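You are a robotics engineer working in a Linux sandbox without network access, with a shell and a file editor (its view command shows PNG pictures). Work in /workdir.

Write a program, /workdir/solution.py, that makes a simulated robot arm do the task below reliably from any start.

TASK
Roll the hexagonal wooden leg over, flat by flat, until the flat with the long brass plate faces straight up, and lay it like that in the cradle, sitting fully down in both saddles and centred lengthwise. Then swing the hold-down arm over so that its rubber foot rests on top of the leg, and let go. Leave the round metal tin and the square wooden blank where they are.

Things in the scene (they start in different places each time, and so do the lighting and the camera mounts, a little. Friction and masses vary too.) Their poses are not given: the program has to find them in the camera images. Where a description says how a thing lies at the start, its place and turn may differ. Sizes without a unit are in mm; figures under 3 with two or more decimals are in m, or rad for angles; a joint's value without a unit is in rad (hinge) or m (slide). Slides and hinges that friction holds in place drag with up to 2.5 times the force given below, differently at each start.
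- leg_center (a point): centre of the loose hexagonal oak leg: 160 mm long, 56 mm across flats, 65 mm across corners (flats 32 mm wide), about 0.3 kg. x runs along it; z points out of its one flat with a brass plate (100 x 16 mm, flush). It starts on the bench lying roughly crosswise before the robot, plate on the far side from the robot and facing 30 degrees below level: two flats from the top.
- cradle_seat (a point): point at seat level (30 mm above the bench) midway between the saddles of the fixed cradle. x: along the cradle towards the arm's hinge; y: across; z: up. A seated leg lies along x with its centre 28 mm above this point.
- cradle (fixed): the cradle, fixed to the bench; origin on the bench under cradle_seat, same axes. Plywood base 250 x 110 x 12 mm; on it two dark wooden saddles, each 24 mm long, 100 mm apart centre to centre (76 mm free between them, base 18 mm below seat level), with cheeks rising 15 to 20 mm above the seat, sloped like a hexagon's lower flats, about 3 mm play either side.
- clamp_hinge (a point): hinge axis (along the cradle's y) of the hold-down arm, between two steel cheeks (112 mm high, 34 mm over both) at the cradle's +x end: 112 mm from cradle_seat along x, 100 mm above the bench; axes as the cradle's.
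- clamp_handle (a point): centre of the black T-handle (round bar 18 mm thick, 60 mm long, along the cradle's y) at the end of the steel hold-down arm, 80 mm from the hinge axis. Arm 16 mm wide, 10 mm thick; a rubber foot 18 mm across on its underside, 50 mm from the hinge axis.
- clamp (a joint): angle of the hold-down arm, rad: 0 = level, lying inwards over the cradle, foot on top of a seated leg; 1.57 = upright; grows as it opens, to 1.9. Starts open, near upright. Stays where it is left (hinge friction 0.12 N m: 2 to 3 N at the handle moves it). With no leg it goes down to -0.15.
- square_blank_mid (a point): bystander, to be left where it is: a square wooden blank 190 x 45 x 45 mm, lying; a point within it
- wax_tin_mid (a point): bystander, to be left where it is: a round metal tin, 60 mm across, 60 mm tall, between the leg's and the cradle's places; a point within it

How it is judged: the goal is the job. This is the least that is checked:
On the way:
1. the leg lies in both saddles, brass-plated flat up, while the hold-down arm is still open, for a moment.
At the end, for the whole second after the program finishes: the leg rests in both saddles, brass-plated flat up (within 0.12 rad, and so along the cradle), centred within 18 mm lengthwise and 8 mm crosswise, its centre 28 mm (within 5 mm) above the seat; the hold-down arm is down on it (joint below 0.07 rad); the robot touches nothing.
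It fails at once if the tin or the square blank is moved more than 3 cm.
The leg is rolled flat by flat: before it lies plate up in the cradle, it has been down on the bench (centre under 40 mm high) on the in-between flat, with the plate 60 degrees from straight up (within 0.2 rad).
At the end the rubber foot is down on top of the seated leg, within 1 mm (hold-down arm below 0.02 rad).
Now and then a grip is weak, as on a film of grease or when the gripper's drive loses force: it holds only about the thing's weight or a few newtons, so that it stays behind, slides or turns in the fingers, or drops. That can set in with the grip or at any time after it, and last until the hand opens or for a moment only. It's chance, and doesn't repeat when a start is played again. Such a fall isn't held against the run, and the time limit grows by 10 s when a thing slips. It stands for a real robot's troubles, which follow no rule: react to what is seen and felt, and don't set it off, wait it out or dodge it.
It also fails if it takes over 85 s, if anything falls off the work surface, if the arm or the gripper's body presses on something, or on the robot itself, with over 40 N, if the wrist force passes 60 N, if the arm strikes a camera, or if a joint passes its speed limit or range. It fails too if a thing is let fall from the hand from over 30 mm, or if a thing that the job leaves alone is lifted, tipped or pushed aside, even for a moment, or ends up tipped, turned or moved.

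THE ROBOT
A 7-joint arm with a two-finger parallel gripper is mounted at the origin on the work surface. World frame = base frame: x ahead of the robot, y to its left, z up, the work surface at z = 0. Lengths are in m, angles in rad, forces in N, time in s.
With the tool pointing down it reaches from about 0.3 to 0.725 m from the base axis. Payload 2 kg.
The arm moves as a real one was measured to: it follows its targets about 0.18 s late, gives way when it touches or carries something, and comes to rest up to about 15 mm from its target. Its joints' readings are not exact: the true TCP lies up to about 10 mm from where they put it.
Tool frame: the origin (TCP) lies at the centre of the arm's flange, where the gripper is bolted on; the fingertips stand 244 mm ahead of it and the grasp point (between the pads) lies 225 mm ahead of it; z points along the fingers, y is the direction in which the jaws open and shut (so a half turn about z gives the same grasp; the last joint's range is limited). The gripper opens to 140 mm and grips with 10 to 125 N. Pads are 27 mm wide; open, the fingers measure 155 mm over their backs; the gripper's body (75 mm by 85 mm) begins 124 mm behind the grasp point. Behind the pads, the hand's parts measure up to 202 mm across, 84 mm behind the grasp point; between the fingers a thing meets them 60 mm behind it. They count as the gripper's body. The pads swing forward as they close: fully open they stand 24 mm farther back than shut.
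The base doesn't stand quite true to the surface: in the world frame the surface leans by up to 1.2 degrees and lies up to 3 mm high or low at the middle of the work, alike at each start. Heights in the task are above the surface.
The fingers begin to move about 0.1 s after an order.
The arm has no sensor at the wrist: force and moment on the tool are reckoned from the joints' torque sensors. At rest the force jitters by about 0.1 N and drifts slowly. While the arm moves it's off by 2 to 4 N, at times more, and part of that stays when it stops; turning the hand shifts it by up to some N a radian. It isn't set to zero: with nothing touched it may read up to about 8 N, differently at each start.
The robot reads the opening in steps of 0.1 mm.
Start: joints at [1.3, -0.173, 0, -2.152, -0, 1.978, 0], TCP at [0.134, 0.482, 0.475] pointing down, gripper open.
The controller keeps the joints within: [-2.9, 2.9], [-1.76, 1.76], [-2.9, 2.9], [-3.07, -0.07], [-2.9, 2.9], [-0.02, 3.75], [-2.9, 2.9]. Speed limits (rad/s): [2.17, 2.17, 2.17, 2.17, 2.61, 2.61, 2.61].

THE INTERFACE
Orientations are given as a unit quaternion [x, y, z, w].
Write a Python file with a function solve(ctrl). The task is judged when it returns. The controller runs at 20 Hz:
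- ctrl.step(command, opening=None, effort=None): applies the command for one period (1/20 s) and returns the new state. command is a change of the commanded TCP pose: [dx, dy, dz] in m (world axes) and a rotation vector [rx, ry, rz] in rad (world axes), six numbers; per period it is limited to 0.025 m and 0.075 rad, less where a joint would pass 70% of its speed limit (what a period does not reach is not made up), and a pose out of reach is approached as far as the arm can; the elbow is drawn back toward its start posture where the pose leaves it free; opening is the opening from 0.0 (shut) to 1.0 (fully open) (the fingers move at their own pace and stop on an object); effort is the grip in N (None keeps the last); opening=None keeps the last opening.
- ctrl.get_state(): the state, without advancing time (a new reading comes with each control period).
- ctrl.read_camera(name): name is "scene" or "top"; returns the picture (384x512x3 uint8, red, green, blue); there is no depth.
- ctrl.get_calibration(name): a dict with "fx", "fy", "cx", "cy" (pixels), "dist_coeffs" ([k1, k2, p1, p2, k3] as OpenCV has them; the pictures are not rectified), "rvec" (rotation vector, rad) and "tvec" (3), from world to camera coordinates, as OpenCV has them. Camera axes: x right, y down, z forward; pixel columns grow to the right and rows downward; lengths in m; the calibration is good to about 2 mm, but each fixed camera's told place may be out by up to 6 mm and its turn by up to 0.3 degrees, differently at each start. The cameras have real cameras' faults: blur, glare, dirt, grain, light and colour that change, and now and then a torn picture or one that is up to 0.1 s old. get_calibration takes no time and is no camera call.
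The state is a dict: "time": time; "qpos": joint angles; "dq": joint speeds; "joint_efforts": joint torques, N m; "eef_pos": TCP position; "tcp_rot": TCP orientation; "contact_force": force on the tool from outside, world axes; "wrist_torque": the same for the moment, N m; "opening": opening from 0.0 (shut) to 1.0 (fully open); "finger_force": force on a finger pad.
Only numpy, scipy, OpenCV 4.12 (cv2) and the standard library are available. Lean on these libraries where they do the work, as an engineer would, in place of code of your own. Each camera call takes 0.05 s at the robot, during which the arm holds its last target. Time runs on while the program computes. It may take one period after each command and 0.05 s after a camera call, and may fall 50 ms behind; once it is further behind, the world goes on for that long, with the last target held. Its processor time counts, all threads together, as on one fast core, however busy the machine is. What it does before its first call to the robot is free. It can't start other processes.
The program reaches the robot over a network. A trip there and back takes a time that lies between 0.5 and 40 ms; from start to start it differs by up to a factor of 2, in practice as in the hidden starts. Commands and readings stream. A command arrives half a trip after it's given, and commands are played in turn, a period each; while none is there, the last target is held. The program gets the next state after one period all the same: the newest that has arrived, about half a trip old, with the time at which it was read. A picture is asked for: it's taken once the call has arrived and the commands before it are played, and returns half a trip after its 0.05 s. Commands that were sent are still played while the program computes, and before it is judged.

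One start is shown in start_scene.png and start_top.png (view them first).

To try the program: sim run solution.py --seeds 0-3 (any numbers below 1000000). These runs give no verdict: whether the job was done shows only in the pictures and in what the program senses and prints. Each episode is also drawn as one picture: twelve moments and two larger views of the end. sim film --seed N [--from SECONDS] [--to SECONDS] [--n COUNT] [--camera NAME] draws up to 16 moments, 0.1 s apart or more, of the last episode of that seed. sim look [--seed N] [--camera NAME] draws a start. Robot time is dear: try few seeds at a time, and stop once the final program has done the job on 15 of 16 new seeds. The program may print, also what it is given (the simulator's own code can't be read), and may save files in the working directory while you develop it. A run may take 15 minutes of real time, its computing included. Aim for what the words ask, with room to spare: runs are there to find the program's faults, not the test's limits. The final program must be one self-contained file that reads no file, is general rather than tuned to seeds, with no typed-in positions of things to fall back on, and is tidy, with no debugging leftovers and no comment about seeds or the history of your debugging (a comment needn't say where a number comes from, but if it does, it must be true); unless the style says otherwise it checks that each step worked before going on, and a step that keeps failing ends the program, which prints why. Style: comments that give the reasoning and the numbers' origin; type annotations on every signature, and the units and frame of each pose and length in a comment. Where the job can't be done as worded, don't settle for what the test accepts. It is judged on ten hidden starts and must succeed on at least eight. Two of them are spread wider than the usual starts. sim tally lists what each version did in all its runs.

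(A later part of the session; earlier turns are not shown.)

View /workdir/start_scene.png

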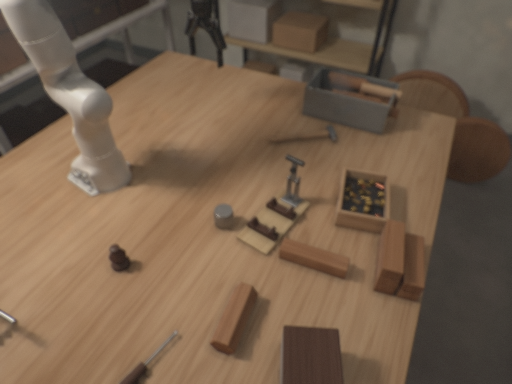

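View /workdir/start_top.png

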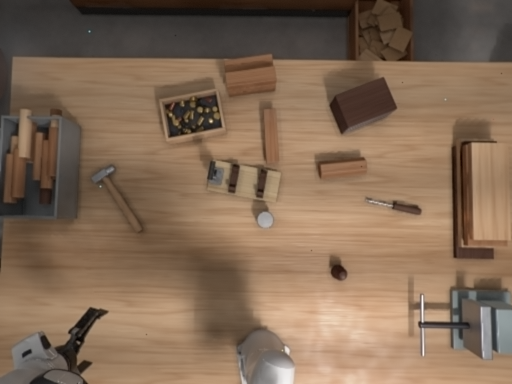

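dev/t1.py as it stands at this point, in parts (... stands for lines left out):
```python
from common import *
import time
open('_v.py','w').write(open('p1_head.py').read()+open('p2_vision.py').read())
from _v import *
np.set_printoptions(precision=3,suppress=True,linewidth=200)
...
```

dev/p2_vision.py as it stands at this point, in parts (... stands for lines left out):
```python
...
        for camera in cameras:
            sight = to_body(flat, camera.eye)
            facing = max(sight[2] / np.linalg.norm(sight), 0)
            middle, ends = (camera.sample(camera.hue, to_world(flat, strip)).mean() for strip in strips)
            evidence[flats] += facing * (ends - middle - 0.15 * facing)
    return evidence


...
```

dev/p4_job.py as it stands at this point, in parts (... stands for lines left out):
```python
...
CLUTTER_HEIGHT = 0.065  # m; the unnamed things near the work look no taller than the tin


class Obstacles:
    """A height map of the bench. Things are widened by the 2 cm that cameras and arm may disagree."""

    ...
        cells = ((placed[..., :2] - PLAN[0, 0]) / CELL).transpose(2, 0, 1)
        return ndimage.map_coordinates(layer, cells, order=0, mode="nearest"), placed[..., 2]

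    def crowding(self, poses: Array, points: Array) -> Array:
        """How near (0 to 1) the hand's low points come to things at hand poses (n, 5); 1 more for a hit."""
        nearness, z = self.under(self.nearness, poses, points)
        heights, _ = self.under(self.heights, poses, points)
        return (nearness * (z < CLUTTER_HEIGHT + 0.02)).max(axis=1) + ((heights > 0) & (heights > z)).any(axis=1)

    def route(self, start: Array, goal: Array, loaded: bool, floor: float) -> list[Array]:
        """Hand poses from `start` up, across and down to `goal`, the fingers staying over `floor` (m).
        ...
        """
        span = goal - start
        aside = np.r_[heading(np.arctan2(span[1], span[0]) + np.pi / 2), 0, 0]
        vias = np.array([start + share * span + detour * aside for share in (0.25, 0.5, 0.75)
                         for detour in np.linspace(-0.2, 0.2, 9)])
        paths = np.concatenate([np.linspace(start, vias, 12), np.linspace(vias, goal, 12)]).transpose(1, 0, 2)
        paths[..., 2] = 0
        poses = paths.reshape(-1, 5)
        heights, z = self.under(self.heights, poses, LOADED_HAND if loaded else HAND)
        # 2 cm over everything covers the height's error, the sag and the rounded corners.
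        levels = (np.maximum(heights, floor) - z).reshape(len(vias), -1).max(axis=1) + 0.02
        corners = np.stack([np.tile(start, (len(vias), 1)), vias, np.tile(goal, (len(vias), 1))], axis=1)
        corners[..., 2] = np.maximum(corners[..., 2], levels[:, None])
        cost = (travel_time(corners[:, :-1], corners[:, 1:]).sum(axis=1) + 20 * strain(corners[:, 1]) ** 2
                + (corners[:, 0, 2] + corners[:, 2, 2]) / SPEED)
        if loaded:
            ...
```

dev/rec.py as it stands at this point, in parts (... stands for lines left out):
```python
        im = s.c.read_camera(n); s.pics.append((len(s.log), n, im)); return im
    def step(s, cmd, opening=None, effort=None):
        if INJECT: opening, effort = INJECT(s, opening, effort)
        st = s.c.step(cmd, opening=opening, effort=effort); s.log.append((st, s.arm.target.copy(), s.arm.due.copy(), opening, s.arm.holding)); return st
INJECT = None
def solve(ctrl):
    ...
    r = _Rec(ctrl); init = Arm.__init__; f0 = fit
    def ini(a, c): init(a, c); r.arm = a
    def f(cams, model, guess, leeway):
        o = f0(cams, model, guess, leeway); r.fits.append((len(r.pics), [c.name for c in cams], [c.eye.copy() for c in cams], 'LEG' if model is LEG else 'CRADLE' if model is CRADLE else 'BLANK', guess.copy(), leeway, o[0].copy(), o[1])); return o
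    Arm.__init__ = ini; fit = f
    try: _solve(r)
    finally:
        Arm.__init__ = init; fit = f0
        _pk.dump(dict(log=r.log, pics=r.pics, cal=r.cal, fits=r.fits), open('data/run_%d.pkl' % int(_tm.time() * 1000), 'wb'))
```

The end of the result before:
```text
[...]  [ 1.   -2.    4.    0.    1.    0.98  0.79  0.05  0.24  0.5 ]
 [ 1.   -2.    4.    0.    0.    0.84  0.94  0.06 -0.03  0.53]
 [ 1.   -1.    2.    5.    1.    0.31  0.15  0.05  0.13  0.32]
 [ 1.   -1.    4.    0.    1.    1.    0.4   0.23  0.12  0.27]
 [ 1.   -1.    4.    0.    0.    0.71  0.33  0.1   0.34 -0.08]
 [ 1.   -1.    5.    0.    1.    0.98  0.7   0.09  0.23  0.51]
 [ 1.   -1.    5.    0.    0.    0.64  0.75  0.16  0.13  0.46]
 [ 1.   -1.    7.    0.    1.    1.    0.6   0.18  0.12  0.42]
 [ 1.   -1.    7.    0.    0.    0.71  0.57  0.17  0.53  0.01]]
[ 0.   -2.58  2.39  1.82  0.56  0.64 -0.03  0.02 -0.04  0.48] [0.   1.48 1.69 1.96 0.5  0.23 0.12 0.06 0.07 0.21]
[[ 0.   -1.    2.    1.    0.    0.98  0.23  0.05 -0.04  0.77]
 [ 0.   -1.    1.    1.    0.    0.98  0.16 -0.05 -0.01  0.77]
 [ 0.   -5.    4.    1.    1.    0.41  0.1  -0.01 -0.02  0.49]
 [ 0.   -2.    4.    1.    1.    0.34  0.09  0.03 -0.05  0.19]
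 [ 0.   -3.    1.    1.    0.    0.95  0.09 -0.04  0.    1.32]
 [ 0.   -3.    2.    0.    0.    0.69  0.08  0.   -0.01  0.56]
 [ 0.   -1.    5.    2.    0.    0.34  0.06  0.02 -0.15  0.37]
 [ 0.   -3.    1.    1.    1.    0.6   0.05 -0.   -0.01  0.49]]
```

```bash
cd /workdir/dev; python3 - <<'E'
s=open('p2_vision.py').read()
s=s.replace('''            middle, ends = (camera.sample(camera.hue, to_world(flat, strip)).mean() for strip in strips)
            evidence[flats] += facing * (ends - middle - 0.15 * facing)
''','''            middle, ends = (camera.sample(camera.features, to_world(flat, strip))[0].mean(axis=0) for strip in strips)
            # In practice the plate lowered the hue by a third of `facing` or more, grain by a quarter at most.
            evidence[flats] += facing * (ends[1] / max(ends[0], 0.4) - middle[1] / max(middle[0], 0.4) - 0.22 * facing)
''')
open('p2_vision.py','w').write(s)
s=open('p3_arm.py').read()
s=s[:s.index('class Arm:')]+'''class Arm:
    """Leads the hand along hand poses and watches the forces and the grip on the way."""

    def __init__(self, ctrl: Any) -> None:
        self.ctrl = ctrl
        self.state = ctrl.get_state()
        joints = self.state["qpos"]
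        self.target = np.array([0, 0, 0, joints[0] + joints[2] - joints[6], 0])  # hand pose last ordered
        self.target = self.pose()
        self.due = self.target.copy()                    # hand pose at which the lagging arm should be now
        self.sent = deque([self.target] * 2, maxlen=2)
        self.forces = deque([self.state["contact_force"]], maxlen=8)
        self.tare = self.state["contact_force"]          # N; what is read with nothing touched
        self.opening, self.effort = FULL_OPENING, GRIP   # m, N; as ordered
        self.holding = False
        self.weak_for = 0.0                              # s for which the pads have lacked most of their force

    def pose(self) -> Array:
        """The hand pose as the joints read it."""
        axes = Rotation.from_quat(self.state["tcp_rot"]).as_matrix()
        yaw = self.target[3] + wrap(np.arctan2(axes[1, 0], axes[0, 0]) - self.target[3])
        return np.r_[self.state["eef_pos"] + GRASP_AHEAD * axes[:, 2], yaw, np.arctan2(-axes[2, 1], -axes[2, 2])]

    def width(self) -> float:
        """The opening (m) as read."""
        return self.state["opening"] * FULL_OPENING

    def force(self) -> Array:
        """The force reading (N, world) with the jitter of the last 0.4 s taken out."""
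        return np.median(self.forces, axis=0)

    def error(self) -> tuple[Array, Array]:
        """What the TCP lacks to where it is due: a shift (m) and a rotation vector (rad), world axes."""
        turn = tool_turn(self.due) * Rotation.from_quat(self.state["tcp_rot"]).inv()
        return tcp(self.due) - self.state["eef_pos"], turn.as_rotvec()

    def step(self, target: Array, gain: float) -> None:
        """Order a hand pose for one period, and make up the share `gain` of the arm's sag and friction.

        The gain is zero against a contact, where the correction would only build up force. It also
        fades as the joints speed up, since the error is then mostly their unequal lag, which passes.
        """
        gain /= 1 + (np.abs(self.state["dq"]).max() / 0.4) ** 2
        change = np.r_[tcp(target) - tcp(self.target), (tool_turn(target) * tool_turn(self.target).inv()).as_rotvec()]
        self.state = self.ctrl.step(change + gain * np.concatenate(self.error()),
                                    opening=self.opening / FULL_OPENING, effort=self.effort)
        # Two periods' delay and this first-order lag make the arm's 0.18 s.
        self.due += 0.37 * (self.sent[0] - self.due)
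        self.sent.append(target)
        self.target = target
        self.forces.append(self.state["contact_force"])
        weak = self.holding and self.state["finger_force"] < self.effort / 3
        self.weak_for = self.weak_for + PERIOD if weak else 0.0
        if self.holding and self.width() < 0.8 * LEG_FLATS:
            self.holding = False
            raise Mishap("the leg slipped out of the fingers")

    def halt(self) -> None:
        """Take the present pose as the target, which drops the way still to go and the force it would make."""
        self.step(self.pose(), 0.0)
        self.due = self.target.copy()
        self.sent.extend([self.target] * 2)

    def wait(self, seconds: float) -> None:
        """Hold the target."""
        for _ in range(round(seconds / PERIOD)):
            self.step(self.target, 0.0)

    def move(self, *waypoints: Array, pace: float = 1.0, needs_grip: bool = False) -> None:
        """Pass through hand poses at a share `pace` of full speed, rounding the corners.

        With `needs_grip`, the move is broken off if the grip stays weak while the goal is still far.
        """
        corners = np.array([self.target, *waypoints])
        times = np.r_[0, np.cumsum(travel_time(corners[:-1], corners[1:]) / pace + 1e-6)]
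        ticks = PERIOD * np.arange(-3, times[-1] / PERIOD + 5)
        path = np.array([np.interp(ticks, times, values) for values in corners.T]).T
        for target in ndimage.convolve1d(path, np.array([1, 2, 3, 4, 3, 2, 1]) / 16, axis=0, mode="nearest")[1:]:
            self.step(target, 0.14)
            if np.linalg.norm(self.state["contact_force"] - self.tare) > COLLISION:
                raise Mishap("the hand ran into something")
            if needs_grip and self.weak_for > 0.2 and np.linalg.norm(corners[-1, :2] - target[:2]) > 0.1:
                raise Mishap("the grip went weak")

    def settle(self, tolerance: float) -> None:
        """Wait until the grasp point is within `tolerance` (m) and the hand is true, or a second has passed."""
        for _ in range(20):
            miss = np.linalg.norm(self.pose()[:3] - self.target[:3])
            if miss < tolerance and np.linalg.norm(self.error()[1]) < 6 * tolerance:
                return
            self.step(self.target, 0.16)
        if miss > 0.015:
            raise Mishap("the arm cannot reach the pose")

    def touch(self, direction: Array, distance: float, push: float, free: Array, speed: float = TOUCH_SPEED) -> bool:
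        """Go along `direction` (world) for up to `distance` (m); True if a `push` (N) resisted first.

        `free` is the force (N, world) read before the touch. With open, empty fingers any load on a pad
        counts too: they read exactly zero until then, so that is prompter.
        """
        steps = max(round(distance / (speed * PERIOD)), 1)
        for _ in range(steps):
            self.step(shifted(self.target, distance / steps * direction), 0.08)
            pads = self.opening > 0 and self.state["finger_force"] > 0.5
            if pads or (free - self.state["contact_force"]) @ direction > push:
                self.halt()
                return True
        return False

    def ease_fingers(self, width: float) -> None:
        """Bring the fingers to `width` (m) at half their own pace, so that they do not flick the leg."""
        for self.opening in np.linspace(self.width(), width, 2 + int(abs(width - self.width()) / 0.006))[1:]:
            self.step(self.target, 0.0)

    def grip(self) -> None:
        """Close on the leg; check that it is between the pads, and take a new grip if this one feels weak."""
        self.effort = GRIP
        for _ in range(3):
            self.ease_fingers(LEG_FLATS - 0.006)
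            self.opening = 0.0
            self.wait(0.3)
            # At this force the pads give by about 3 mm together.
            if not LEG_FLATS - 0.007 < self.width() < LEG_CORNERS + 0.005:
                raise Mishap(f"the fingers closed to {1000 * self.width():.0f} mm, which is not the leg")
            if self.state["finger_force"] > GRIP / 2:
                self.holding = True
                return
            self.release(self.width() + 0.02)
        raise Mishap("the fingers do not build up their force")

    def release(self, width: float) -> None:
        """Open to `width` (m)."""
        self.holding = False
        self.ease_fingers(width)
        self.wait(0.15)


'''
s=s.replace("GRIP, LIGHT_GRIP = 60.0, 10.0                 # N\n","GRIP, LIGHT_GRIP = 60.0, 10.0                 # N\nCOLLISION = 22.0                              # N; over the reading's error, well under the 40 N allowed\n")
open('p3_arm.py','w').write(s)

s=open('p4_job.py').read()
head=s[:s.index('# -----------',s.index('def route'))]
head=head.replace('''for share in (0.25, 0.5, 0.75)
                         for detour in np.linspace(-0.2, 0.2, 9)])''','''for share in np.linspace(0, 1, 5)
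                         for detour in np.linspace(-0.28, 0.28, 15)])''')
head=head.replace('''        # 2 cm over everything covers the height's error, the sag and the rounded corners.
        levels = (np.maximum(heights, floor) - z).reshape(len(vias), -1).max(axis=1) + 0.02
''','''        # 25 mm over everything covers the height's error, the sag and the rounded corners.
        levels = (np.maximum(heights, floor) - z).reshape(len(vias), -1).max(axis=1) + 0.025
''').replace("20 * strain(corners[:, 1]) ** 2","effort_cost(corners[:, 1])")
head=head.replace('''class Obstacles:''','''def effort_cost(*poses: Array) -> Array:
    """What it is worth in time (s) to avoid hand poses (n, 5) for their reach; the worst of several sets."""
    return 80 * np.max([strain(each) for each in poses], axis=0) ** 2


class Obstacles:''')
head=head.replace('''    def crowding(self, poses: Array, points: Array) -> Array:
        """How near (0 to 1) the hand's low points come to things at hand poses (n, 5); 1 more for a hit."""
''','''    def crowding_cost(self, poses: Array, points: Array) -> Array:
        """What it is worth in time (s) to avoid hand poses (n, 5) for bringing the hand's points near things."""
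''').replace('''        return (nearness * (z < CLUTTER_HEIGHT + 0.02)).max(axis=1) + ((heights > 0) & (heights > z)).any(axis=1)
''','''        hit = ((heights > 0) & (heights > z - 0.01)).any(axis=1)
        return 25 * (nearness * (z < CLUTTER_HEIGHT + 0.02)).max(axis=1) ** 2 + 50 * hit
''')
open('p4_job.py','w').write(head+'''# ---------------------------------------------------------------------------------------------------
# The job
# ---------------------------------------------------------------------------------------------------

OPEN = 0.104       # m; leaves 20 mm free on either side of the corners, 24 mm of the flats
STAND_OFF = 0.085  # m back along the fingers; the lower tip is then above the leg
ROLL_LIFT = 0.020  # m; the corner sweeps 4 mm lower, and the hand wanders by 1 cm as it turns
MOVE_TIME = 11.0   # s that it takes, about, to move the leg to another spot
MAX_STEPS, MAX_MISHAPS = 16, 5


@dataclass
class Grasp:
    """Where a point sits in the hand: the leg's centre, or the fingertips."""
    ahead: float        # m from the grasp point, along the fingers
    along: float = 0.0  # m from the grasp point, along the heading

    def reach(self, hand: Array) -> Array:
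        """From the grasp point to the point (m, world) at a hand pose."""
        return self.ahead * approach(hand) + self.along * heading(hand[3])

    def hand(self, point: Array, yaw: float, lean: float) -> Array:
        """The hand pose with this yaw and lean (rad) that puts the point at `point` (m, world)."""
        pose = np.r_[point, yaw, lean]
        return shifted(pose, -self.reach(pose))


def leaning(poses: Array, lean: float, back: float = 0.0) -> Array:
    """Hand poses (n, 5) with another lean (rad), and drawn `back` (m) along the fingers."""
    poses = np.c_[poses[:, :4], np.full(len(poses), lean)]
    poses[:, :3] -= back * approach(poses)
    return poses


class Job:
    """What is known of the scene, and the steps that change it."""

    def __init__(self, ctrl: Any) -> None:
        self.arm = Arm(ctrl)
        self.cameras = [Camera(ctrl, "top"), Camera(ctrl, "scene")]
        for camera in self.cameras:
            camera.capture()
        self.scene = survey(self.cameras)
        self.obstacles = Obstacles(self.scene)
        self.cradle = self.scene.cradle                              # body pose, as the cameras have it
        self.seat = self.cradle[:3] + (SEAT_HEIGHT + LEG_FLATS / 2) * UP  # m, world; a seated leg's centre
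        self.leg = self.scene.leg.copy()                             # body pose, as last seen
        # The plate starts two flats from the top on the far side, to the right of a heading to the left.
        self.leg[3] = np.pi / 2 + wrap(self.leg[3] - np.pi / 2, np.pi)
        self.flats = 2
        self.lay_between = False   # has the leg lain on the bench one flat from plate-up?
        self.offset = np.zeros(3)  # m, world: a place as the cameras have it, less the same as the arm has it
        self.grasp = Grasp(0.0)    # the latest grip on the leg
        self.failed_picks = 0      # in a row

    def report(self, text: str) -> None:
        """Print a line of progress with the time."""
        print(f"{self.arm.state['time']:5.1f} s  {text}")

    # ----- Deciding -----

    def run(self) -> None:
        """Take whichever step the leg's state calls for, until the clamp is closed on it."""
        mishaps, unsure = 0, False
        for _ in range(MAX_STEPS):
            try:
                if unsure:
                    self.recover()
                    unsure = False
                if not (self.in_saddles() and self.flats == 0):
                    self.advance_leg()
                elif abs(to_body(self.cradle, self.leg[:3])[0]) > 0.012:
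                    self.centre_in_cradle()
                else:
                    self.close_clamp()
                    return
            except Mishap as mishap:
                mishaps, unsure = mishaps + 1, True
                self.report(str(mishap))
                if mishaps >= MAX_MISHAPS:
                    raise GiveUp(f"{mishaps} steps failed, the last because {mishap}") from mishap
        raise GiveUp(f"after {MAX_STEPS} steps the leg still does not lie as it should")

    def in_saddles(self) -> bool:
        """Whether the leg was last seen fully down in both saddles."""
        off = to_body(self.cradle, self.leg[:3]) - to_body(self.cradle, self.seat)
        askew = np.r_[wrap(self.leg[3] - self.cradle[3], np.pi), self.leg[4:]]
        # The limits (m, rad) lie between the cameras' noise and what a leg up on a cheek would show.
        return all(np.abs(off) < [0.04, 0.008, 0.008]) and all(np.abs(askew) < [0.09, 0.09, 0.2])

    def on_bench(self) -> bool:
        """Whether the leg was last seen lying flat on the bench, and not on the cradle's base."""
        x, y, _ = to_body(self.cradle, self.leg[:3])
        return (self.leg[2] < LEG_FLATS / 2 + 0.012 and abs(self.leg[4]) < 0.06
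                and (abs(x - BASE_CENTRE) > 0.125 or abs(y) > 0.055))

    def face(self, yaw: float) -> None:
        """Describe the leg by the heading, of its two, that is nearest to `yaw` (rad)."""
        half_turns = round((yaw - self.leg[3]) / np.pi)
        self.leg[3] += half_turns * np.pi
        if half_turns % 2:
            self.leg[4:] *= -1
            self.flats *= -1

    def cradle_yaws(self, lean: float, yaws: Array) -> tuple[Array, Array]:
        """From each of the hand's yaws (rad): its best yaw in the cradle at a lean (rad), and the cost (s)."""
        options = np.array([[*self.seat, wrap(self.cradle[3], np.pi) + turn, lean] for turn in (-np.pi, 0, np.pi)])
        cost = effort_cost(options, leaning(options, lean, STAND_OFF)) + np.abs(yaws[:, None] - options[:, 3]) / YAW_RATE
        return options[cost.argmin(axis=1), 3], cost.min(axis=1)

    def bench_cost(self, spots: Array, leans: Sequence[float]) -> Array:
        """Cost (s) in room and reach of handling the leg at hand poses (n, 5) with each of the leans (rad)."""
        crowding = np.max([self.obstacles.crowding_cost(leaning(spots, lean), LOADED_HAND) for lean in leans], axis=0)
        # Reach does not depend on the bearing, so like spots are worked out once, straight ahead.
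        alike = np.c_[np.hypot(spots[:, 0], spots[:, 1]), 0 * spots[:, 1], spots[:, 2],
                      spots[:, 3] - np.arctan2(spots[:, 1], spots[:, 0])]
        kinds, kind = np.unique(alike.round(3), axis=0, return_inverse=True)
        return crowding + effort_cost(*(leaning(kinds, lean, back) for lean in leans for back in (0, STAND_OFF)))[kind.ravel()]

    def advance_leg(self) -> None:
        """Roll the leg or lay it in the cradle; or first move it, if the hand cannot lean where it lies.

        The hand can take the leg either way round. That decides on which of the hand's sides the plate
        is, and so which way the hand will lean in the cradle, where often only one way is in reach.
        """
        radius, bearing, yaw = (grid.ravel() for grid in np.meshgrid(
            np.arange(0.40, 0.63, 0.025), np.arange(-0.65, 0.66, 0.065), np.arange(-2.0, 2.01, 0.25)))
        spots = np.c_[radius * np.cos(bearing), radius * np.sin(bearing), np.full(len(yaw), 0.04), bearing + yaw, 0 * yaw]
        spot_cost = self.bench_cost(spots, (-LEAN, LEAN)) + 1.3 * np.linalg.norm(spots[:, :3] - self.seat, axis=1) / SPEED
        choices = []
        for pick_yaw in wrap(self.leg[3], np.pi) + np.pi * np.arange(-1, 2):
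            self.face(pick_yaw)
            here = np.array([[*self.leg[:2], 0.04, pick_yaw, 0]])
            reach_time = travel_time(self.arm.target, here[0])
            for end_lean in [-np.sign(self.flats) * LEAN] if self.flats else [-LEAN, LEAN]:
                cost = (MOVE_TIME + effort_cost(here) + travel_time(here, spots) + spot_cost
                        + self.cradle_yaws(end_lean, spots[:, 3])[1])
                choices.append((reach_time + cost.min(), pick_yaw, end_lean, spots[cost.argmin()]))
                # An upright grip needs less room and aim than a leaning one, so it follows a failed pick.
                if self.on_bench() and not self.failed_picks:
                    leans = (-LEAN, LEAN) if self.flats or not self.lay_between else (end_lean,)
                    cost = (self.bench_cost(here, leans) + 1.3 * np.linalg.norm(self.leg[:3] - self.seat) / SPEED
                            + self.cradle_yaws(end_lean, here[:, 3])[1])
                    choices.append((reach_time + cost[0], pick_yaw, end_lean, None))
        _, pick_yaw, end_lean, spot = min(choices, key=lambda choice: choice[0])
        DBG(self, "plan", [(round(float(c[0]), 1), round(c[1], 2), c[3] is None) for c in sorted(choices, key=lambda c: c[0])[:3]], self.leg, spot)
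        self.face(pick_yaw)
        if spot is not None:
            self.move_leg(spot)
        elif abs(self.flats) > 1 or not self.lay_between:
            self.roll_on_bench(end_lean)
        else:
            self.lay_in_cradle(end_lean)

    # ----- Looking -----

    def leg_top(self) -> float:
        """Height (m) that the fingers must clear when they pass the leg."""
        return self.leg[2] + LEG_CORNERS / 2 + LEG_LENGTH / 2 * abs(np.sin(self.leg[4]))

    def capture(self, target: Array) -> list[Camera]:
        """Take pictures with the cameras whose view of points (m, world) the arm leaves free, or the freer one."""
        gaps = [sight_gap(self.arm.state["qpos"][None], camera, target)[0] for camera in self.cameras]
        cameras = [camera for camera, gap in zip(self.cameras, gaps) if gap >= min(max(gaps), -0.025)]
        for camera in cameras:
            camera.capture()
        return cameras

    def clear_view(self, target: Array, then: Array) -> None:
        """Move the arm out of both cameras' view of points (m, world), staying near the hand pose `then`."""
        arm = self.arm
        bearing = np.arctan2(*target.mean(axis=0)[1::-1])
        poses = np.array([[*r * heading(bearing + swing)[:2], 0.15, arm.target[3] + swing, lean]
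                          for r in (0.33, 0.40, 0.47, 0.54) for swing in np.linspace(-1.2, 1.2, 13) for lean in (-LEAN, 0, LEAN)])
        joints, _ = joints_for(poses)
        hidden = sum(np.maximum(-sight_gap(joints, camera, target), 0) for camera in self.cameras)
        # The bench is charted only up to about the start's bearing.
        cost = (travel_time(arm.target, poses) + travel_time(poses, then) + 150 * hidden + effort_cost(poses)
                + self.obstacles.crowding_cost(poses, HAND) + 50 * (np.abs(joints[:, 0]) > 1.2))
        arm.move(*self.obstacles.route(arm.target, poses[cost.argmin()], False, self.leg_top()))
        arm.wait(0.1)

    def look(self, expected: Array, then: Array, sure: bool = True) -> list[Camera]:
        """Update the leg's body pose and flats, and return the cameras that saw it.

        `expected` is its likely body pose, `sure` if it was let go there in good order, and `then` the
        hand pose wanted next.
        """
        self.leg = expected.copy()
        ring = expected[:3] + (0.08 if sure else 0.14) * np.array([heading(a) for a in FLAT * np.arange(6)])
        self.clear_view(ring, then)
        cameras = self.capture(ring)
        depth = 0.009 * (len(cameras) > 1)  # one camera cannot tell the height

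        model = leg_model(self.flats if sure else None)
        best, score = fit(cameras, model, expected, (0.025, 0.025, depth, 0.12, 0, 0))
        score += 0.1 * sure
        blank = footprint(self.scene.blank, 0, BLANK_LENGTH + 0.02, BLANK_SIDE + 0.03)
        guesses = [pose for pose, _ in guess_timbers(cameras, LEG_FLATS / 2 + 0.007, blank, 2)]
        for guess in [expected, *guesses]:
            guess = np.r_[guess[:2], LEG_FLATS / 2, expected[3] + wrap(guess[3] - expected[3], np.pi), 0, 0]
            tries = [(guess, (0.03, 0.03, depth, 0.2, 0, 0), 0.0)]
            if np.linalg.norm(guess[:2] - self.seat[:2]) < 0.06:
                tries.append((np.r_[self.seat, guess[3] + wrap(self.cradle[3] - guess[3], np.pi), 0, 0],
                              (0.015, 0.045, depth, 0.1, 0, 0), 0.0))
            if np.linalg.norm(guess[:2] - self.seat[:2]) < 0.2 or not sure:
                # Propped up on something. Six free numbers fit anything a little better, hence the handicap.
                tries.append((shifted(guess, 0.03 * UP), (0.035, 0.035, 0.035, 0.25, 0.45, LEAN), 0.15))
            for start, leeway, handicap in tries:
                pose, rating = fit(cameras, model, start, leeway)
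                if rating - handicap > score:
                    best, score = pose, rating - handicap
        DBG(self, "look", 1000 * (best - expected), round(score, 2), len(cameras))
        if score < 1.0:  # true fits scored 2 and more in practice
            raise Mishap("the leg is not to be seen")

        # The plate is where it shows. If it shows nowhere, it is on the hidden flat nearest the expected one.
        moved = np.linalg.norm(best[:2] - expected[:2]) > 0.025
        turns = np.abs(wrap(np.arange(6) - self.flats, 6))
        evidence = plate_evidence(cameras, best) - (0.08 if sure and not moved else 0.02) * turns
        self.flats = int(wrap(evidence.argmax(), 6))
        tilt = (0.04, 0.08) if best[4:].any() else (0, 0)
        self.leg, _ = fit(cameras, leg_model(self.flats), best, (0.006, 0.006, depth / 2, 0.03, *tilt))
        self.lay_between |= abs(self.flats) == 1 and self.on_bench()
        DBG(self, "   flats", self.flats, evidence, 1000 * to_body(self.cradle, self.leg[:3]), self.leg[3:])
        return cameras

    # ----- Handling the leg -----

    def pick(self, lean: float) -> None:
        """Grip the leg, facing as it is described, at a lean (rad)."""
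        arm, yaw, centre = self.arm, self.leg[3], self.leg[:3] - self.offset
        width = min(OPEN + 0.012 * self.failed_picks, FULL_OPENING)
        self.failed_picks += 1
        on_bench = self.on_bench()
        if on_bench:
            # The pads reach far enough round the leg only if the lower fingertip goes right down to the bench.
            ahead = (tip_drop(width, lean) - LEG_FLATS / 2) / np.cos(lean)
            # The middle, unless the fingers have much more room a little to one side.
            alongs = np.array([0, -0.015, 0.015, -0.03, 0.03]) if not lean else np.zeros(1)
            poses = np.array([Grasp(ahead, along).hand(centre, yaw, lean) for along in alongs])
            along = alongs[(self.obstacles.crowding_cost(poses, HAND) + 400 * np.abs(alongs)).argmin()]
        else:
            # On the cradle the fingers go between the saddles, as far as the leg's length allows.
            ahead = 0.012 if lean else 0.0
            along = float(np.clip((self.leg[:3] - self.seat) @ heading(yaw), -0.035, 0.035))
        down = Grasp(ahead, along).hand(centre, yaw, lean)
        forward = approach(down)
        arm.opening = width
        arm.move(*self.obstacles.route(arm.target, shifted(down, -STAND_OFF * forward), False, self.leg_top()))
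        arm.settle(0.007)
        free = arm.force()
        touched = (arm.touch(forward, STAND_OFF - 0.014, 12, free, speed=0.1)
                   or arm.touch(forward, 0.05 if on_bench else 0.014, 8, free))
        rise = arm.pose()[2] - down[2]
        DBG(self, "touch", touched, 1000 * (arm.pose() - down), along)
        if rise > 0.018 and touched or on_bench and not touched:
            raise Mishap("the fingers did not come down beside the leg")
        if on_bench:
            self.offset[2] -= rise
            centre, down = centre + rise * UP, shifted(down, rise * UP)
            # Upright fingers swing 8 mm down as they close, while a leaning hand's lower finger rises.
            arm.move(shifted(down, -(0.004 if lean else 0.014) * forward))
        arm.grip()
        DBG(self, "grip", round(1000 * arm.width(), 1), round(arm.state["finger_force"]), arm.state["contact_force"] - arm.tare)
        self.grasp = Grasp((arm.pose()[2] - centre[2]) / np.cos(lean), along)
        self.failed_picks = 0

    def set_down(self, goal: Array, width: float) -> Array:
        """Lower the leg from just above the hand pose `goal`, open to `width` (m) and draw back.

        Returns the leg's body pose as the arm has it.
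        """
        arm, free = self.arm, self.arm.force()
        if not arm.touch(-UP, arm.target[2] - goal[2] + 0.035, 5, free):
            raise Mishap("the leg did not come down on anything")
        DBG(self, "down", 1000 * (arm.pose() - goal), arm.state["contact_force"] - free)
        # A leg that has turned in the fingers touches with one end. In a light grip it turns back level.
        arm.effort = LIGHT_GRIP
        arm.wait(0.1)
        if not arm.touch(-UP, 0.07, 9, free):
            raise Mishap("the leg does not bear on anything")
        DBG(self, "pressed", 1000 * (arm.pose() - goal), arm.state["contact_force"] - free, round(arm.state["finger_force"]))
        hand = arm.pose()
        arm.release(width)
        arm.opening, arm.effort = max(width, 0.092), GRIP
        arm.move(shifted(arm.target, -0.05 * approach(arm.target)), pace=0.35)
        return np.r_[hand[:3] + self.grasp.reach(hand), hand[3], 0, 0]

    def set_on_bench(self, goal: Array, next_lean: float) -> None:
        """Set the leg down at the hand pose `goal`, look at it, and learn the offset from that."""
        # A leaning hand's lower fingertip would dig into the bench if it opened further.
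        felt = self.set_down(goal, 0.084 if goal[4] else OPEN)
        self.look(np.r_[felt[:2] + self.offset[:2], LEG_FLATS / 2, felt[3:]], np.r_[goal[:4], next_lean])
        # The pads fixed the leg's place across, but not along. A gap over 2 cm means that it has rolled on.
        across, gap = heading(felt[3] + np.pi / 2), self.leg[:3] - felt[:3]
        if abs(gap @ across) < 0.02 and abs(wrap(self.leg[3] - felt[3], np.pi)) < 0.06:
            self.offset += ((gap - self.offset) @ across) * across

    def carry_to_bench(self, spot: Array, lean: float, needs_grip: bool) -> None:
        """Carry the leg to the place and yaw of the hand pose `spot` and set it down at a lean (rad)."""
        goal = self.grasp.hand(np.r_[spot[:2], LEG_FLATS / 2 - self.offset[2]], spot[3], lean)
        self.arm.move(*self.obstacles.route(self.arm.target, shifted(goal, 0.022 * UP), True, 0.005), needs_grip=needs_grip)
        self.arm.settle(0.008)
        self.set_on_bench(goal, np.sign(self.flats) * LEAN)

    def bench_lean(self) -> float:
        """The lean (rad) nearest the present one at which the held leg has a flat down."""
        on_corners = self.arm.width() > LEG_FLATS + 0.002
        return 0.0 if on_corners else float(np.copysign(LEAN, self.arm.target[4]))

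    def move_leg(self, spot: Array) -> None:
        """Take the leg from above, across its corners, to the place and yaw of the hand pose `spot`."""
        self.report("moving the leg to where it can be rolled")
        self.pick(0.0)
        self.carry_to_bench(spot, self.bench_lean(), needs_grip=True)

    def roll(self, lean: float) -> Array:
        """Grip two flats, lift the leg just clear and turn it by one flat, ending at a lean (rad).

        Returns the hand pose that has it on the bench again.
        """
        arm = self.arm
        self.pick(-lean)
        hand = arm.pose()
        goal = self.grasp.hand(hand[:3] + self.grasp.reach(hand), arm.target[3], lean)
        arm.move(shifted(arm.target, ROLL_LIFT * UP), pace=0.5)
        arm.move(shifted(goal, ROLL_LIFT * UP))
        self.flats += round(2 * lean / FLAT)
        return goal

    def roll_on_bench(self, lean: float) -> None:
        """Roll the leg by one flat, ending at a lean (rad), and leave it on the bench."""
        self.report("rolling the leg by one flat")
        goal = self.roll(lean)
        self.arm.settle(0.008)
        self.set_on_bench(goal, -lean)
        self.lay_between |= self.flats == 0

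    def lay_in_cradle(self, lean: float) -> None:
        """Roll the last flat, if one is left, and lay the leg in the cradle with the hand at a lean (rad)."""
        arm = self.arm
        if self.flats:
            self.report("rolling the last flat and taking the leg to the cradle")
            self.roll(lean)
        else:
            self.report("taking the leg to the cradle")
            self.pick(lean)
        yaw = self.cradle_yaws(lean, arm.target[3:4])[0][0]

        # The leg waits 25 mm over the cheeks and short of the clamp until it has been seen in the hand,
        # which leans less for that if it would otherwise hide the leg from both cameras.
        over_cheeks = (CHEEK_HEIGHT - SEAT_HEIGHT) * UP
        waiting = self.seat + over_cheeks + 0.025 * UP - 0.03 * heading(self.cradle[3])
        poses = np.array([self.grasp.hand(waiting - self.offset, yaw, share * lean) for share in (1, 0.5, 0, -0.5)])
        gaps = np.max([sight_gap(joints_for(poses)[0], camera, waiting[None]) for camera in self.cameras], axis=0)
        pose = poses[(np.abs(poses[:, 4] - lean) + 100 * np.maximum(0.015 - gaps, 0) + effort_cost(poses)).argmin()]
        arm.move(*self.obstacles.route(arm.target, pose, True, 0.005), needs_grip=True)
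        arm.settle(0.006)
        felt, seen = self.inspect_grip(lean)

        goal = self.grasp.hand(felt + self.seat - seen, yaw, lean)
        along = heading(self.cradle[3])
        arm.move(shifted(goal, waiting - self.seat - 0.015 * along * 0), shifted(goal, over_cheeks + 0.010 * UP), pace=0.5 if pose[4] == lean else 0.9)
        arm.settle(0.003)
        self.seat_leg(goal)

    def inspect_grip(self, level_lean: float) -> tuple[Array, Array]:
        """The held leg's centre (m, world) as the arm has it and as the cameras do.

        The plate is up when the hand has the lean `level_lean` (rad).
        """
        hand = self.arm.pose()
        felt = hand[:3] + self.grasp.reach(hand)
        guess = np.r_[felt + self.offset, hand[3], 0, hand[4] - level_lean]
        cameras = self.capture(guess[None, :3])
        # Between two pads the leg can only slide, or swivel about the line that joins them.
        swivel = np.array([0, 0, 0, np.sin(hand[4]), np.cos(hand[4]), 0])
        leeway = [*np.diag([0.03, 0.03, 0.02 * (len(cameras) > 1), 0, 0, 0]), 0.6 * swivel]
        seen, score = fit(cameras, leg_model(0), guess, leeway)
        DBG(self, "held", 1000 * (seen - guess), round(score, 2), len(cameras), hand[4])
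        # Swivelled by 0.22 rad, the leg's end is still over the cheeks and finds its saddle.
        if score < 0.9 or abs((seen - guess) @ swivel) > 0.22:
            raise Mishap("the leg has turned in the fingers")
        return felt, seen[:3]

    def seat_leg(self, goal: Array) -> None:
        """Lower the leg into the saddles at the hand pose `goal`, let go and look at it."""
        felt = self.set_down(goal, OPEN)
        # The saddles tell the arm where the cradle is, across and in height, to within their play.
        across, gap = heading(self.cradle[3] + np.pi / 2), self.seat - felt[:3]
        behind_clamp = to_world(self.cradle, np.array([[0.17, 0, 0.2]]))[0, 0]
        self.look(np.r_[self.seat, felt[3:]], np.r_[behind_clamp, felt[3], 0])
        if self.in_saddles():
            self.offset += ((gap - self.offset) @ across) * across
            self.offset[2] = np.clip(gap[2], self.offset[2] - 0.008, self.offset[2] + 0.008)

    def centre_in_cradle(self) -> None:
        """Shift a leg that lies plate-up in the saddles, but too far along."""
        self.report("centring the leg in the cradle")
        arm = self.arm
        options = [(lean, *self.cradle_yaws(lean, arm.target[3:4])) for lean in (-LEAN, LEAN)]
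        lean, (yaw,), _ = min(options, key=lambda option: option[2][0])
        self.face(yaw)
        along = heading(self.cradle[3])
        shift = ((self.seat - self.leg[:3]) @ along) * along
        # The hand makes half the shift on either side of the middle, so that it stays between the saddles.
        self.leg[:3] += shift / 2
        self.pick(lean)
        goal = shifted(arm.pose(), shift)
        arm.move(shifted(arm.target, 0.012 * UP), shifted(goal, 0.012 * UP), pace=0.3)
        arm.settle(0.003)
        self.seat_leg(goal)

    def recover(self) -> None:
        """After a mishap: get the hand free and empty, and find the leg again."""
        arm = self.arm
        arm.halt()
        hand = arm.target
        if arm.holding:
            # The nearest place with room, as the grip may not last.
            self.report("setting the leg down to grip it afresh")
            lean, steps = self.bench_lean(), np.arange(-0.24, 0.25, 0.02)
            spots = np.array([[hand[0] + dx, hand[1] + dy, 0.04, hand[3], lean] for dx in steps for dy in steps])
            cost = self.bench_cost(spots, (lean,)) + 40 * np.linalg.norm(spots[:, :2] - hand[:2], axis=1)
            arm.effort = GRIP
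            self.carry_to_bench(spots[cost.argmin()], lean, needs_grip=False)
            return
        if not self.failed_picks:  # the leg was in the hand, so it is somewhere under it
            self.leg = np.r_[hand[:2] + self.offset[:2], LEG_FLATS / 2, hand[3], 0, 0]
        if arm.opening == 0 and arm.width() > 0.02:  # shut on something
            arm.release(min(arm.width() + 0.02, FULL_OPENING))
        arm.move(shifted(hand, -np.clip(0.13 - hand[2], 0.02, 0.06) * approach(hand)), pace=0.4)
        self.look(self.leg, arm.target, sure=False)

    # ----- The clamp -----

    def close_clamp(self) -> None:
        """Push the hold-down arm over until its foot is on the leg, and check by camera."""
        for _ in range(3):
            self.report("closing the clamp")
            try:
                self.push_handle()
            except Mishap as mishap:
                self.report(str(mishap))
                self.arm.halt()
            self.arm.move(shifted(self.arm.target, 0.04 * UP), pace=0.7)
            angle = clamp_angle(self.look(self.leg, self.arm.target), self.cradle)
            DBG(self, "clamp", angle)
            if not (self.in_saddles() and self.flats == 0):
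                raise GiveUp("the leg is out of its seat under the hold-down arm")
            if angle < 0.15:  # the cameras tell the angle to about 0.05 rad; the stall tells the rest
                self.report("done")
                return
        raise GiveUp("the hold-down arm does not come down")

    def push_handle(self) -> None:
        """Swing the hold-down arm down with the shut fingertips until it stalls.

        Pushing needs no grip. The fingers follow the handle's arc, first behind it and then on top of
        it, so that they hardly slide on it and cannot jam.
        """
        arm = self.arm

        def hand_poses(tips: Array, yaw: float, lean: float) -> Array:
            """Hand poses that put the shut fingertips at points (n, 3; m, cradle frame)."""
            return np.array([Grasp(TIP_AHEAD).hand(tip - self.offset, yaw, lean) for tip in to_world(self.cradle, tips)[0]])

        # The pads' 27 mm lie along the cradle. Behind: 12 mm down the handle's back, starting 20 mm beyond
        # its widest opening. On top: 6 mm towards the hinge, as a tip that misses that way still has the arm.
        behind = handle_centre(np.linspace(1.9, 0.8, 7)) + [HANDLE_RADIUS + 0.0135, 0, -0.012]
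        behind[0, 0] += 0.02
        on_top = handle_centre(np.linspace(1.1, 0.25, 6)) + [0.006, 0, HANDLE_RADIUS]
        # A far cradle is only in reach with the hand leaning towards the base.
        options = [(wrap(self.cradle[3], np.pi) + turn, lean) for turn in (-np.pi, 0, np.pi) for lean in np.linspace(-LEAN, LEAN, 5)]
        first, last = np.stack([hand_poses(np.array([behind[0] + 0.05 * UP, on_top[-1]]), *option) for option in options], axis=1)
        option = options[(effort_cost(first, last) + travel_time(arm.target, first) + np.abs(first[:, 4])).argmin()]
        behind, on_top = hand_poses(behind, *option), hand_poses(on_top, *option)

        arm.opening, arm.effort = 0.0, GRIP
        arm.move(*self.obstacles.route(arm.target, shifted(behind[0], 0.05 * UP), False, self.leg_top()))
        arm.settle(0.010)
        free = arm.force()
        arm.move(*behind, pace=0.4)
        arm.move(shifted(behind[-1], 0.035 * UP), on_top[0], pace=0.5)
        arm.move(*on_top[1:], pace=0.3)
        # The hinge drags with under 4 N at the handle; over three times that means the foot bears on the leg.
        if not arm.touch(-UP, 0.065, 14, free):
            raise Mishap("the hold-down arm did not stall on the leg")
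        DBG(self, "stall", option, 1000 * (arm.pose() - on_top[-1]) + [0, 0, 19.8, 0, 0], arm.state["contact_force"] - free)


def DBG(job, *a):
    np.set_printoptions(precision=2, suppress=True, linewidth=250)
    print(f"{job.arm.state['time']:5.1f}      ", *a)


def solve(ctrl: Any) -> None:
    """Do the job, or print why it could not be done."""
    try:
        Job(ctrl).run()
    except GiveUp as reason:
        print(f"Giving up: {reason}")
''')
r=open('rec.py').read().replace("'LEG' if model is LEG else 'CRADLE' if model is CRADLE else 'BLANK'","'BLANK' if model is BLANK else 'CRADLE' if model is CRADLE else 'LEG'")
r=r.replace("        _pk.dump(dict(","""        ff = [(round(l[0]['time'], 2), round(l[0]['finger_force']), round(l[0]['opening'] * 140, 1)) for l, e in zip(r.log, r.eff) if l[4] and e > 20 and l[0]['finger_force'] < 45]
        print('WEAK', ff[:3], ff[-1:], len(ff))
        nm = int(_tm.time() * 1000); print('FILE', nm)
        _pk.dump(dict(""").replace("% int(_tm.time() * 1000), 'wb'","% nm, 'wb'").replace("s.fits=[]","s.fits=[]; s.eff=[]").replace("        st = s.c.step","        s.eff.append(effort)\n        st = s.c.step")
open('rec.py','w').write(r)
E
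mkdir -p ../data/old; mv ../data/run_* ../data/old/; sh build.sh; cd ..; sim run dev/try.py --seeds 2,3,5,6
```

```text
seed 2: ran (45.13 s, 1.64 s of it while the program computed)
  peaks (forces smoothed over 0.04 s; joint_speed as a share of its limit): {'wrist_N': 49.69, 'joint_speed': 0.67}
  printed:
      0.0       plan [(20.4, np.float64(0.97), True), (23.8, np.float64(0.97), False), (45.8, np.float64(-2.17), False)] [ 0.49  0.2   0.03  4.11 -0.   -0.  ] None
      0.0 s  rolling the leg by one flat
      4.5       touch True [3.95 2.25 1.61 6.31 9.45] 0.0
      5.7       grip 53.3 62 [-0.36 -0.75 -2.04]
      9.4       down [  0.73  -3.5    5.2   -3.75 -13.45] [-0.38 -0.53  2.05]
     10.2       pressed [  4.79  -3.35   3.63  -5.11 -31.53] [-2.56 -1.13 11.93] 63
     12.8       look [ -6.85  -9.58   1.88 -18.56   0.     0.  ] 2.5 2
     12.8          flats 1 [-0.43  0.38 -0.12 -0.16 -0.24 -0.24] [460.76 126.96  22.61] [0.94 0.   0.  ]
     12.8       plan [(22.7, np.float64(0.94), False), (45.4, np.float64(-2.2), False), (73.9, np.float64(0.94), True)] [ 0.49  0.18  0.03  4.09 -0.   -0.  ] [ 0.53  0.22  0.04  0.14 -0.  ]
     12.8 s  moving the leg to where it can be rolled
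     16.3       touch True [ 2.8   0.89 -0.47  0.41  1.53] 0.0
     17.5       grip 61.7 61 [ 0.09 -1.58 -1.04]
     20.4       down [ 3.72  2.22  1.77 -0.78 -1.63] [-1.62 -1.04  8.39]
     21.1       pressed [ 5.64  3.53  1.25 -1.55 -2.18] [-2.13  0.23 12.37] 62
     23.5       look [-7.83  3.87 -3.6  -4.35  0.    0.  ] 2.57 2
     23.5          flats 1 [-0.44  0.44 -0.14 -0.16 -0.24 -0.21] [513.54 106.64  17.49] [0.14 0.   0.  ]
     23.5       plan [(11.0, np.float64(0.14), True), (22.0, np.float64(0.14), False), (98.3, np.float64(3.28), False)] [ 0.53  0.23  0.02  3.28 -0.   -0.  ] None
     23.5 s  rolling the last flat and taking the leg to the cradle
     27.3       touch True [2.71 0.9  2.31 3.3  5.26] 0.0
     28.5       grip 53.4 61 [-0.79 -2.06 -3.56]
     35.6       held [ 3.82 14.67 -1.79  0.33 77.63  0.  ] 1.72 2 0.0043109190785056446
     38.8       down [  0.57  -2.14  -0.45  -5.17 -10.73] [-0.41  1.83  7.62]
     39.5       pressed [  0.61  -2.05  -0.79  -7.76 -10.84] [0.21 0.32 9.54] 62
     42.5       look [ 0.08 -2.69  0.   20.46  0.    0.  ] 2.87 1
     42.5          flats 0 [ 0.41 -0.08 -0.16 -0.24 -0.17 -0.28] [-2.46 -0.86 58.  ] [-1.88  0.    0.  ]
     42.5 s  closing the clamp
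     43.0 s  the hand ran into something
     43.1 s  the hand ran into something
     43.5 s  the hand ran into something
     43.6 s  the hand ran into something
     43.7 s  the hand ran into something
     43.8 s  the hand ran into something
    Giving up: 5 steps failed, the last because the hand ran into something
    WEAK [] [] 0
    FILE 1799219362650
seed 3: ran (52.32 s, 3.24 s of it while the program computed)
  peaks (forces smoothed over 0.04 s; joint_speed as a share of its limit): {'wrist_N': 18.6, 'joint_speed': 0.65}
  printed:
      0.0       plan [(19.2, np.float64(-1.29), False), (22.3, np.float64(1.85), False), (267.1, np.float64(-1.29), True)] [ 0.6  -0.3   0.03  1.85  0.    0.  ] [ 0.57 -0.19  0.04 -0.82 -0.  ]
      0.0 s  moving the leg to where it can be rolled
      5.6       touch True [ 4.23  1.03  8.02 -4.57 -0.23] 0.0
      6.8       grip 61.5 61 [-0.98 -1.99  0.15]
      9.4       down [-2.1   0.34 -0.76  2.17  2.83] [-1.89  1.31  4.45]
     10.1       pressed [-2.1   0.34 -0.9   2.46  2.79] [-3.04  2.24 11.1 ] 62
     12.5       look [-2.35  2.68  1.14 -2.35  0.    0.  ] 2.12 2
     12.5          flats -2 [-0.54 -0.31 -0.16 -0.08  0.   -0.2 ] [-334.44 -171.69   30.98] [-0.82  0.    0.  ]
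     12.5       plan [(4.8, np.float64(-0.82), True), (16.2, np.float64(-0.82), False), (51.9, np.float64(2.32), False)] [ 0.56 -0.19  0.03  2.32 -0.   -0.  ] None
     12.5 s  rolling the leg by one flat
     16.2       touch True [ 4.8  -2.03 -2.14  1.04 -6.3 ] 0.0
     17.4       grip 53.4 61 [ 0.16 -1.49 -1.48]
     21.5       down [-0.72  1.24 -3.51 -2.    5.34] [-1.15  0.01  6.67]
     22.2       pressed [ 0.39  1.03 -3.61 -3.97 13.45] [-1.56 -0.66 11.84] 62
     24.8       look [  0.75   0.49   1.94 -28.59   0.     0.  ] 2.25 2
     24.8          flats -1 [-0.4  -0.24 -0.24 -0.16 -0.08  0.18] [-336.43 -177.27   32.  ] [-0.86  0.    0.  ]
     24.8       plan [(5.0, np.float64(-0.86), True), (16.4, np.float64(-0.86), False), (47.6, np.float64(2.28), False)] [ 0.57 -0.19  0.03  2.28 -0.   -0.  ] None
     24.8 s  rolling the last flat and taking the leg to the cradle
     29.0       touch True [ 7.53 -0.67 -0.93 -0.56 -6.45] 0.0
     30.2       grip 53.3 61 [ 0.15 -2.67 -0.48]
     34.9       held [ -4.25  14.9    0.   -23.21 -40.44   0.  ] 2.36 1 0.5209677850615273
     38.1       down [  2.03   0.81  -2.88 -20.93  -3.63] [-1.48  0.2   7.86]
     38.7       pressed [  2.63   0.94  -3.09 -33.45  -1.73] [ 1.72 -1.18 11.57] 61
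     41.5       look [ 1.76 -1.87 -4.09 -5.44  0.    0.  ] 2.52 2
     41.5          flats 0 [ 0.87 -0.23 -0.15 -0.24 -0.16 -0.09] [-1.2  -1.84 53.21] [1.29 0.   0.  ]
     41.5 s  closing the clamp
     48.4       stall (np.float64(1.3224126587698501), np.float64(0.0)) [ 0.59 -3.67  0.41 -0.55 -3.19] [-4.85 -6.31 17.28]
     49.8       look [  1.53  -0.65   1.76 -18.16   0.     0.  ] 2.35 2
     49.8          flats 0 [ 0.7  -0.24 -0.15 -0.24 -0.16 -0.11] [-1.69 -3.66 55.16] [1.27 0.   0.  ]
     49.8       clamp -0.025000000000000022
     49.8 s  done
    WEAK [] [] 0
    FILE 1799219378370
seed 5: ran (51.71 s, 3.12 s of it while the program computed)
  peaks (forces smoothed over 0.04 s; joint_speed as a share of its limit): {'wrist_N': 17.82, 'joint_speed': 0.6}
  printed:
      0.0       plan [(17.8, np.float64(-1.71), False), (19.1, np.float64(1.43), False), (284.3, np.float64(-1.71), True)] [ 0.58 -0.2   0.03  4.57 -0.   -0.  ] [0.32 0.24 0.04 0.65 0.  ]
      0.0 s  moving the leg to where it can be rolled
      5.5       touch True [  2.36   0.63   7.38 -12.01  -9.7 ] 0.0
      6.7       grip 61.7 61 [ 4.62 -4.9   0.7 ]
     11.1       down [ 0.11 -1.04 -3.67 16.37  2.02] [ 0.18 -0.41  7.81]
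     11.7       pressed [ 2.19  0.82 -4.48 17.84  2.13] [-1.02  0.25 11.83] 61
     14.0       look [ -2.78   1.03  -2.29 -37.28   0.     0.  ] 2.38 2
     14.0          flats -2 [-0.57 -0.57 -0.23 -0.08  0.   -0.11] [ 71.21 233.9   25.75] [0.62 0.   0.  ]
     14.0       plan [(2.5, np.float64(0.62), True), (15.5, np.float64(0.62), False), (155.1, np.float64(3.77), False)] [ 0.32  0.24  0.03  3.77 -0.   -0.  ] None
     14.0 s  rolling the leg by one flat
     17.6       touch True [ 3.05 -0.78 -3.38  0.37 -4.3 ] 0.0
     18.8       grip 53.7 60 [ 0.15  1.02 -1.72]
     22.4       down [-2.05  1.65 -2.06  1.34 12.86] [-1.07 -2.06 10.23]
     23.0       pressed [-1.11  3.5  -1.86 -0.58 23.73] [-2.1  -3.31 12.95] 61
     25.6       look [  6.29   9.1   -5.87 -22.79   0.     0.  ] 2.42 2
     25.6          flats -1 [-0.35 -0.51 -0.39 -0.16 -0.08  0.03] [ 87.75 231.51  22.04] [0.6 0.  0. ]
     25.6       plan [(6.3, np.float64(0.6), True), (13.6, np.float64(0.6), False), (143.1, np.float64(3.74), False)] [ 0.33  0.26  0.02  3.74 -0.   -0.  ] None
     25.6 s  rolling the last flat and taking the leg to the cradle
     29.1       touch True [ 0.6   3.77  3.72 -3.65 -5.86] 0.0
     30.3       grip 53.7 61 [ 1.32  1.68 -1.6 ]
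     34.3       held [   1.54   13.77    0.    -66.64 -114.04    0.  ] 2.8 1 0.5288248199877332
     36.9       down [ 1.89  0.11 -5.1  -2.6   2.97] [-0.12 -0.86  4.94]
     37.6       pressed [ 2.12  0.17 -5.54 -6.25  3.64] [ 1.34 -2.42 10.74] 62
     40.8       look [ 0.14 -5.74 -1.25 19.67  0.    0.  ] 2.24 2
     40.8          flats 0 [ 0.95 -0.35 -0.13 -0.24 -0.16 -0.15] [-5.33 -1.92 56.77] [1.26 0.   0.  ]
     40.8 s  closing the clamp
     47.6       stall (np.float64(1.246074481773947), np.float64(0.0)) [ 0.57 -2.96 -0.12  0.3  -5.72] [-4.6  -3.35 15.85]
     49.2       look [  1.14  -0.9   -1.24 -21.57   0.     0.  ] 2.58 2
     49.2          flats 0 [ 1.21 -0.22 -0.13 -0.24 -0.16 -0.13] [-5.69 -3.14 55.49] [1.24 0.   0.  ]
     49.2       clamp -0.05000000000000002
     49.2 s  done
    WEAK [] [] 0
    FILE 1799219371892
seed 6: ran (63.99 s, 3.75 s of it while the program computed)
  peaks (forces smoothed over 0.04 s; joint_speed as a share of its limit): {'wrist_N': 15.52, 'joint_speed': 0.66}
  printed:
      0.0       plan [(17.2, np.float64(-0.92), False), (30.8, np.float64(2.22), False), (71.5, np.float64(-0.92), True)] [ 0.48 -0.12  0.03  2.22  0.    0.  ] [0.33 0.22 0.04 0.59 0.  ]
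      0.0 s  moving the leg to where it can be rolled
      5.3       touch True [  3.6   -0.58   3.77 -17.41  -7.26] 0.0
      6.5       grip 61.8 61 [-1.42 -5.59  0.91]
     10.5       down [ 3.68  1.72 -1.5  17.98  5.13] [-1.35  0.48  9.88]
     11.0       pressed [ 3.78  1.77 -1.54 17.84  5.71] [-3.21 -0.72 12.06] 62
     13.3       look [-4.89 -2.97 -3.01  2.42  0.    0.  ] 2.08 2
     13.3          flats -2 [-0.44 -0.65 -0.26 -0.08  0.   -0.12] [ 42.93 215.63  24.9 ] [0.61 0.   0.  ]
     13.3       plan [(2.9, np.float64(0.61), True), (16.6, np.float64(0.61), False), (157.7, np.float64(-2.54), False)] [ 0.33  0.22  0.02  3.75 -0.   -0.  ] None
     13.3 s  rolling the leg by one flat
     17.0       touch True [ 2.19  1.83  0.83 -0.56 -5.79] 0.0
     18.2       grip 53.6 61 [ 0.11 -1.55 -1.72]
     21.8       down [-1.82  1.75 -2.82  4.26 12.48] [-0.45 -0.72  3.41]
     22.5       pressed [-1.3   6.34 -7.01  3.61 28.26] [-1.81  1.37  8.67] 12
     25.2       look [ 2.    3.08 -1.41 18.01  0.    0.  ] 2.14 2
     25.2          flats -1 [-0.36 -0.34 -0.29 -0.16 -0.08 -0.02] [ 55.54 214.23  26.67] [0.63 0.   0.  ]
     25.2       plan [(2.9, np.float64(0.63), True), (14.9, np.float64(0.63), False), (157.1, np.float64(-2.51), False)] [ 0.34  0.23  0.03  3.77 -0.   -0.  ] None
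     25.2 s  rolling the last flat and taking the leg to the cradle
     29.0       touch True [ 2.71  0.65 -1.92  0.14 -4.66] 0.0
     30.2       grip 53.7 61 [ 1.23 -0.56 -1.48]
     34.3       held [  -2.78   14.47    0.   -254.43 -431.88    0.  ] 1.99 1 0.5323772193512033
     34.3 s  the leg has turned in the fingers
     34.5 s  setting the leg down to grip it afresh
     37.4       down [-0.82  0.1  -2.68  0.03 -0.6 ] [ 1.65 -2.07 10.8 ]
     37.9       pressed [-0.69 -0.03 -2.48 -1.47  0.43] [ 0.97 -1.71 10.86] 62
     40.5       look [ -1.57   7.09   0.07 -15.19   0.     0.  ] 2.29 2
     40.5          flats 0 [ 0.6  -0.4  -0.17 -0.24 -0.16 -0.08] [ -2.66 247.68  28.31] [1.36 0.   0.  ]
     40.5       plan [(2.4, np.float64(1.36), True), (4.8, np.float64(-1.78), True), (41.7, np.float64(1.36), False)] [ 0.29  0.18  0.03  4.5  -0.   -0.  ] None
     40.5 s  taking the leg to the cradle
     44.6       touch True [-1.68  1.16 -2.78  1.1   1.41] 0.0
     45.8       grip 53.5 62 [-1.41  0.26 -2.01]
     47.5       held [  4.33  -2.11   0.    64.77 113.71   0.  ] 2.11 1 0.5178073176511687
     49.7       down [ 5.63  0.01  0.55 -5.37 -6.25] [ 3.04 -1.48  4.37]
     50.5       pressed [ 5.72 -0.06  0.21 -7.19 -5.17] [ 2.45 -0.23 11.67] 63
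     53.2       look [ 0.5   5.8  -1.31 16.25  0.    0.  ] 2.41 2
     53.2          flats 0 [ 0.63 -0.09 -0.16 -0.24 -0.16 -0.16] [ 6.02  0.66 56.26] [1.4 0.  0. ]
     53.2 s  closing the clamp
     60.1       stall (np.float64(1.3969980369537733), np.float64(0.0)) [ 1.27 -2.73  1.22 -0.34 -5.12] [-2.6  -4.46 16.06]
     61.6       look [-0.52  0.01 -0.29  6.91  0.    0.  ] 2.3 2
     61.6          flats 0 [ 0.46 -0.14 -0.16 -0.24 -0.16 -0.17] [ 6.12  1.42 55.53] [1.41 0.   0.  ]
     61.6       clamp 0.024999999999999967
     61.6 s  done
    WEAK [] [] 0
    FILE 1799219406040
seed 2 drawn, picture: /workdir/pics/film_35_2.png
seed 3 drawn, picture: /workdir/pics/film_35_3.png
seed 5 drawn, picture: /workdir/pics/film_35_5.png
seed 6 drawn, picture: /workdir/pics/film_35_6.png
4 run
```

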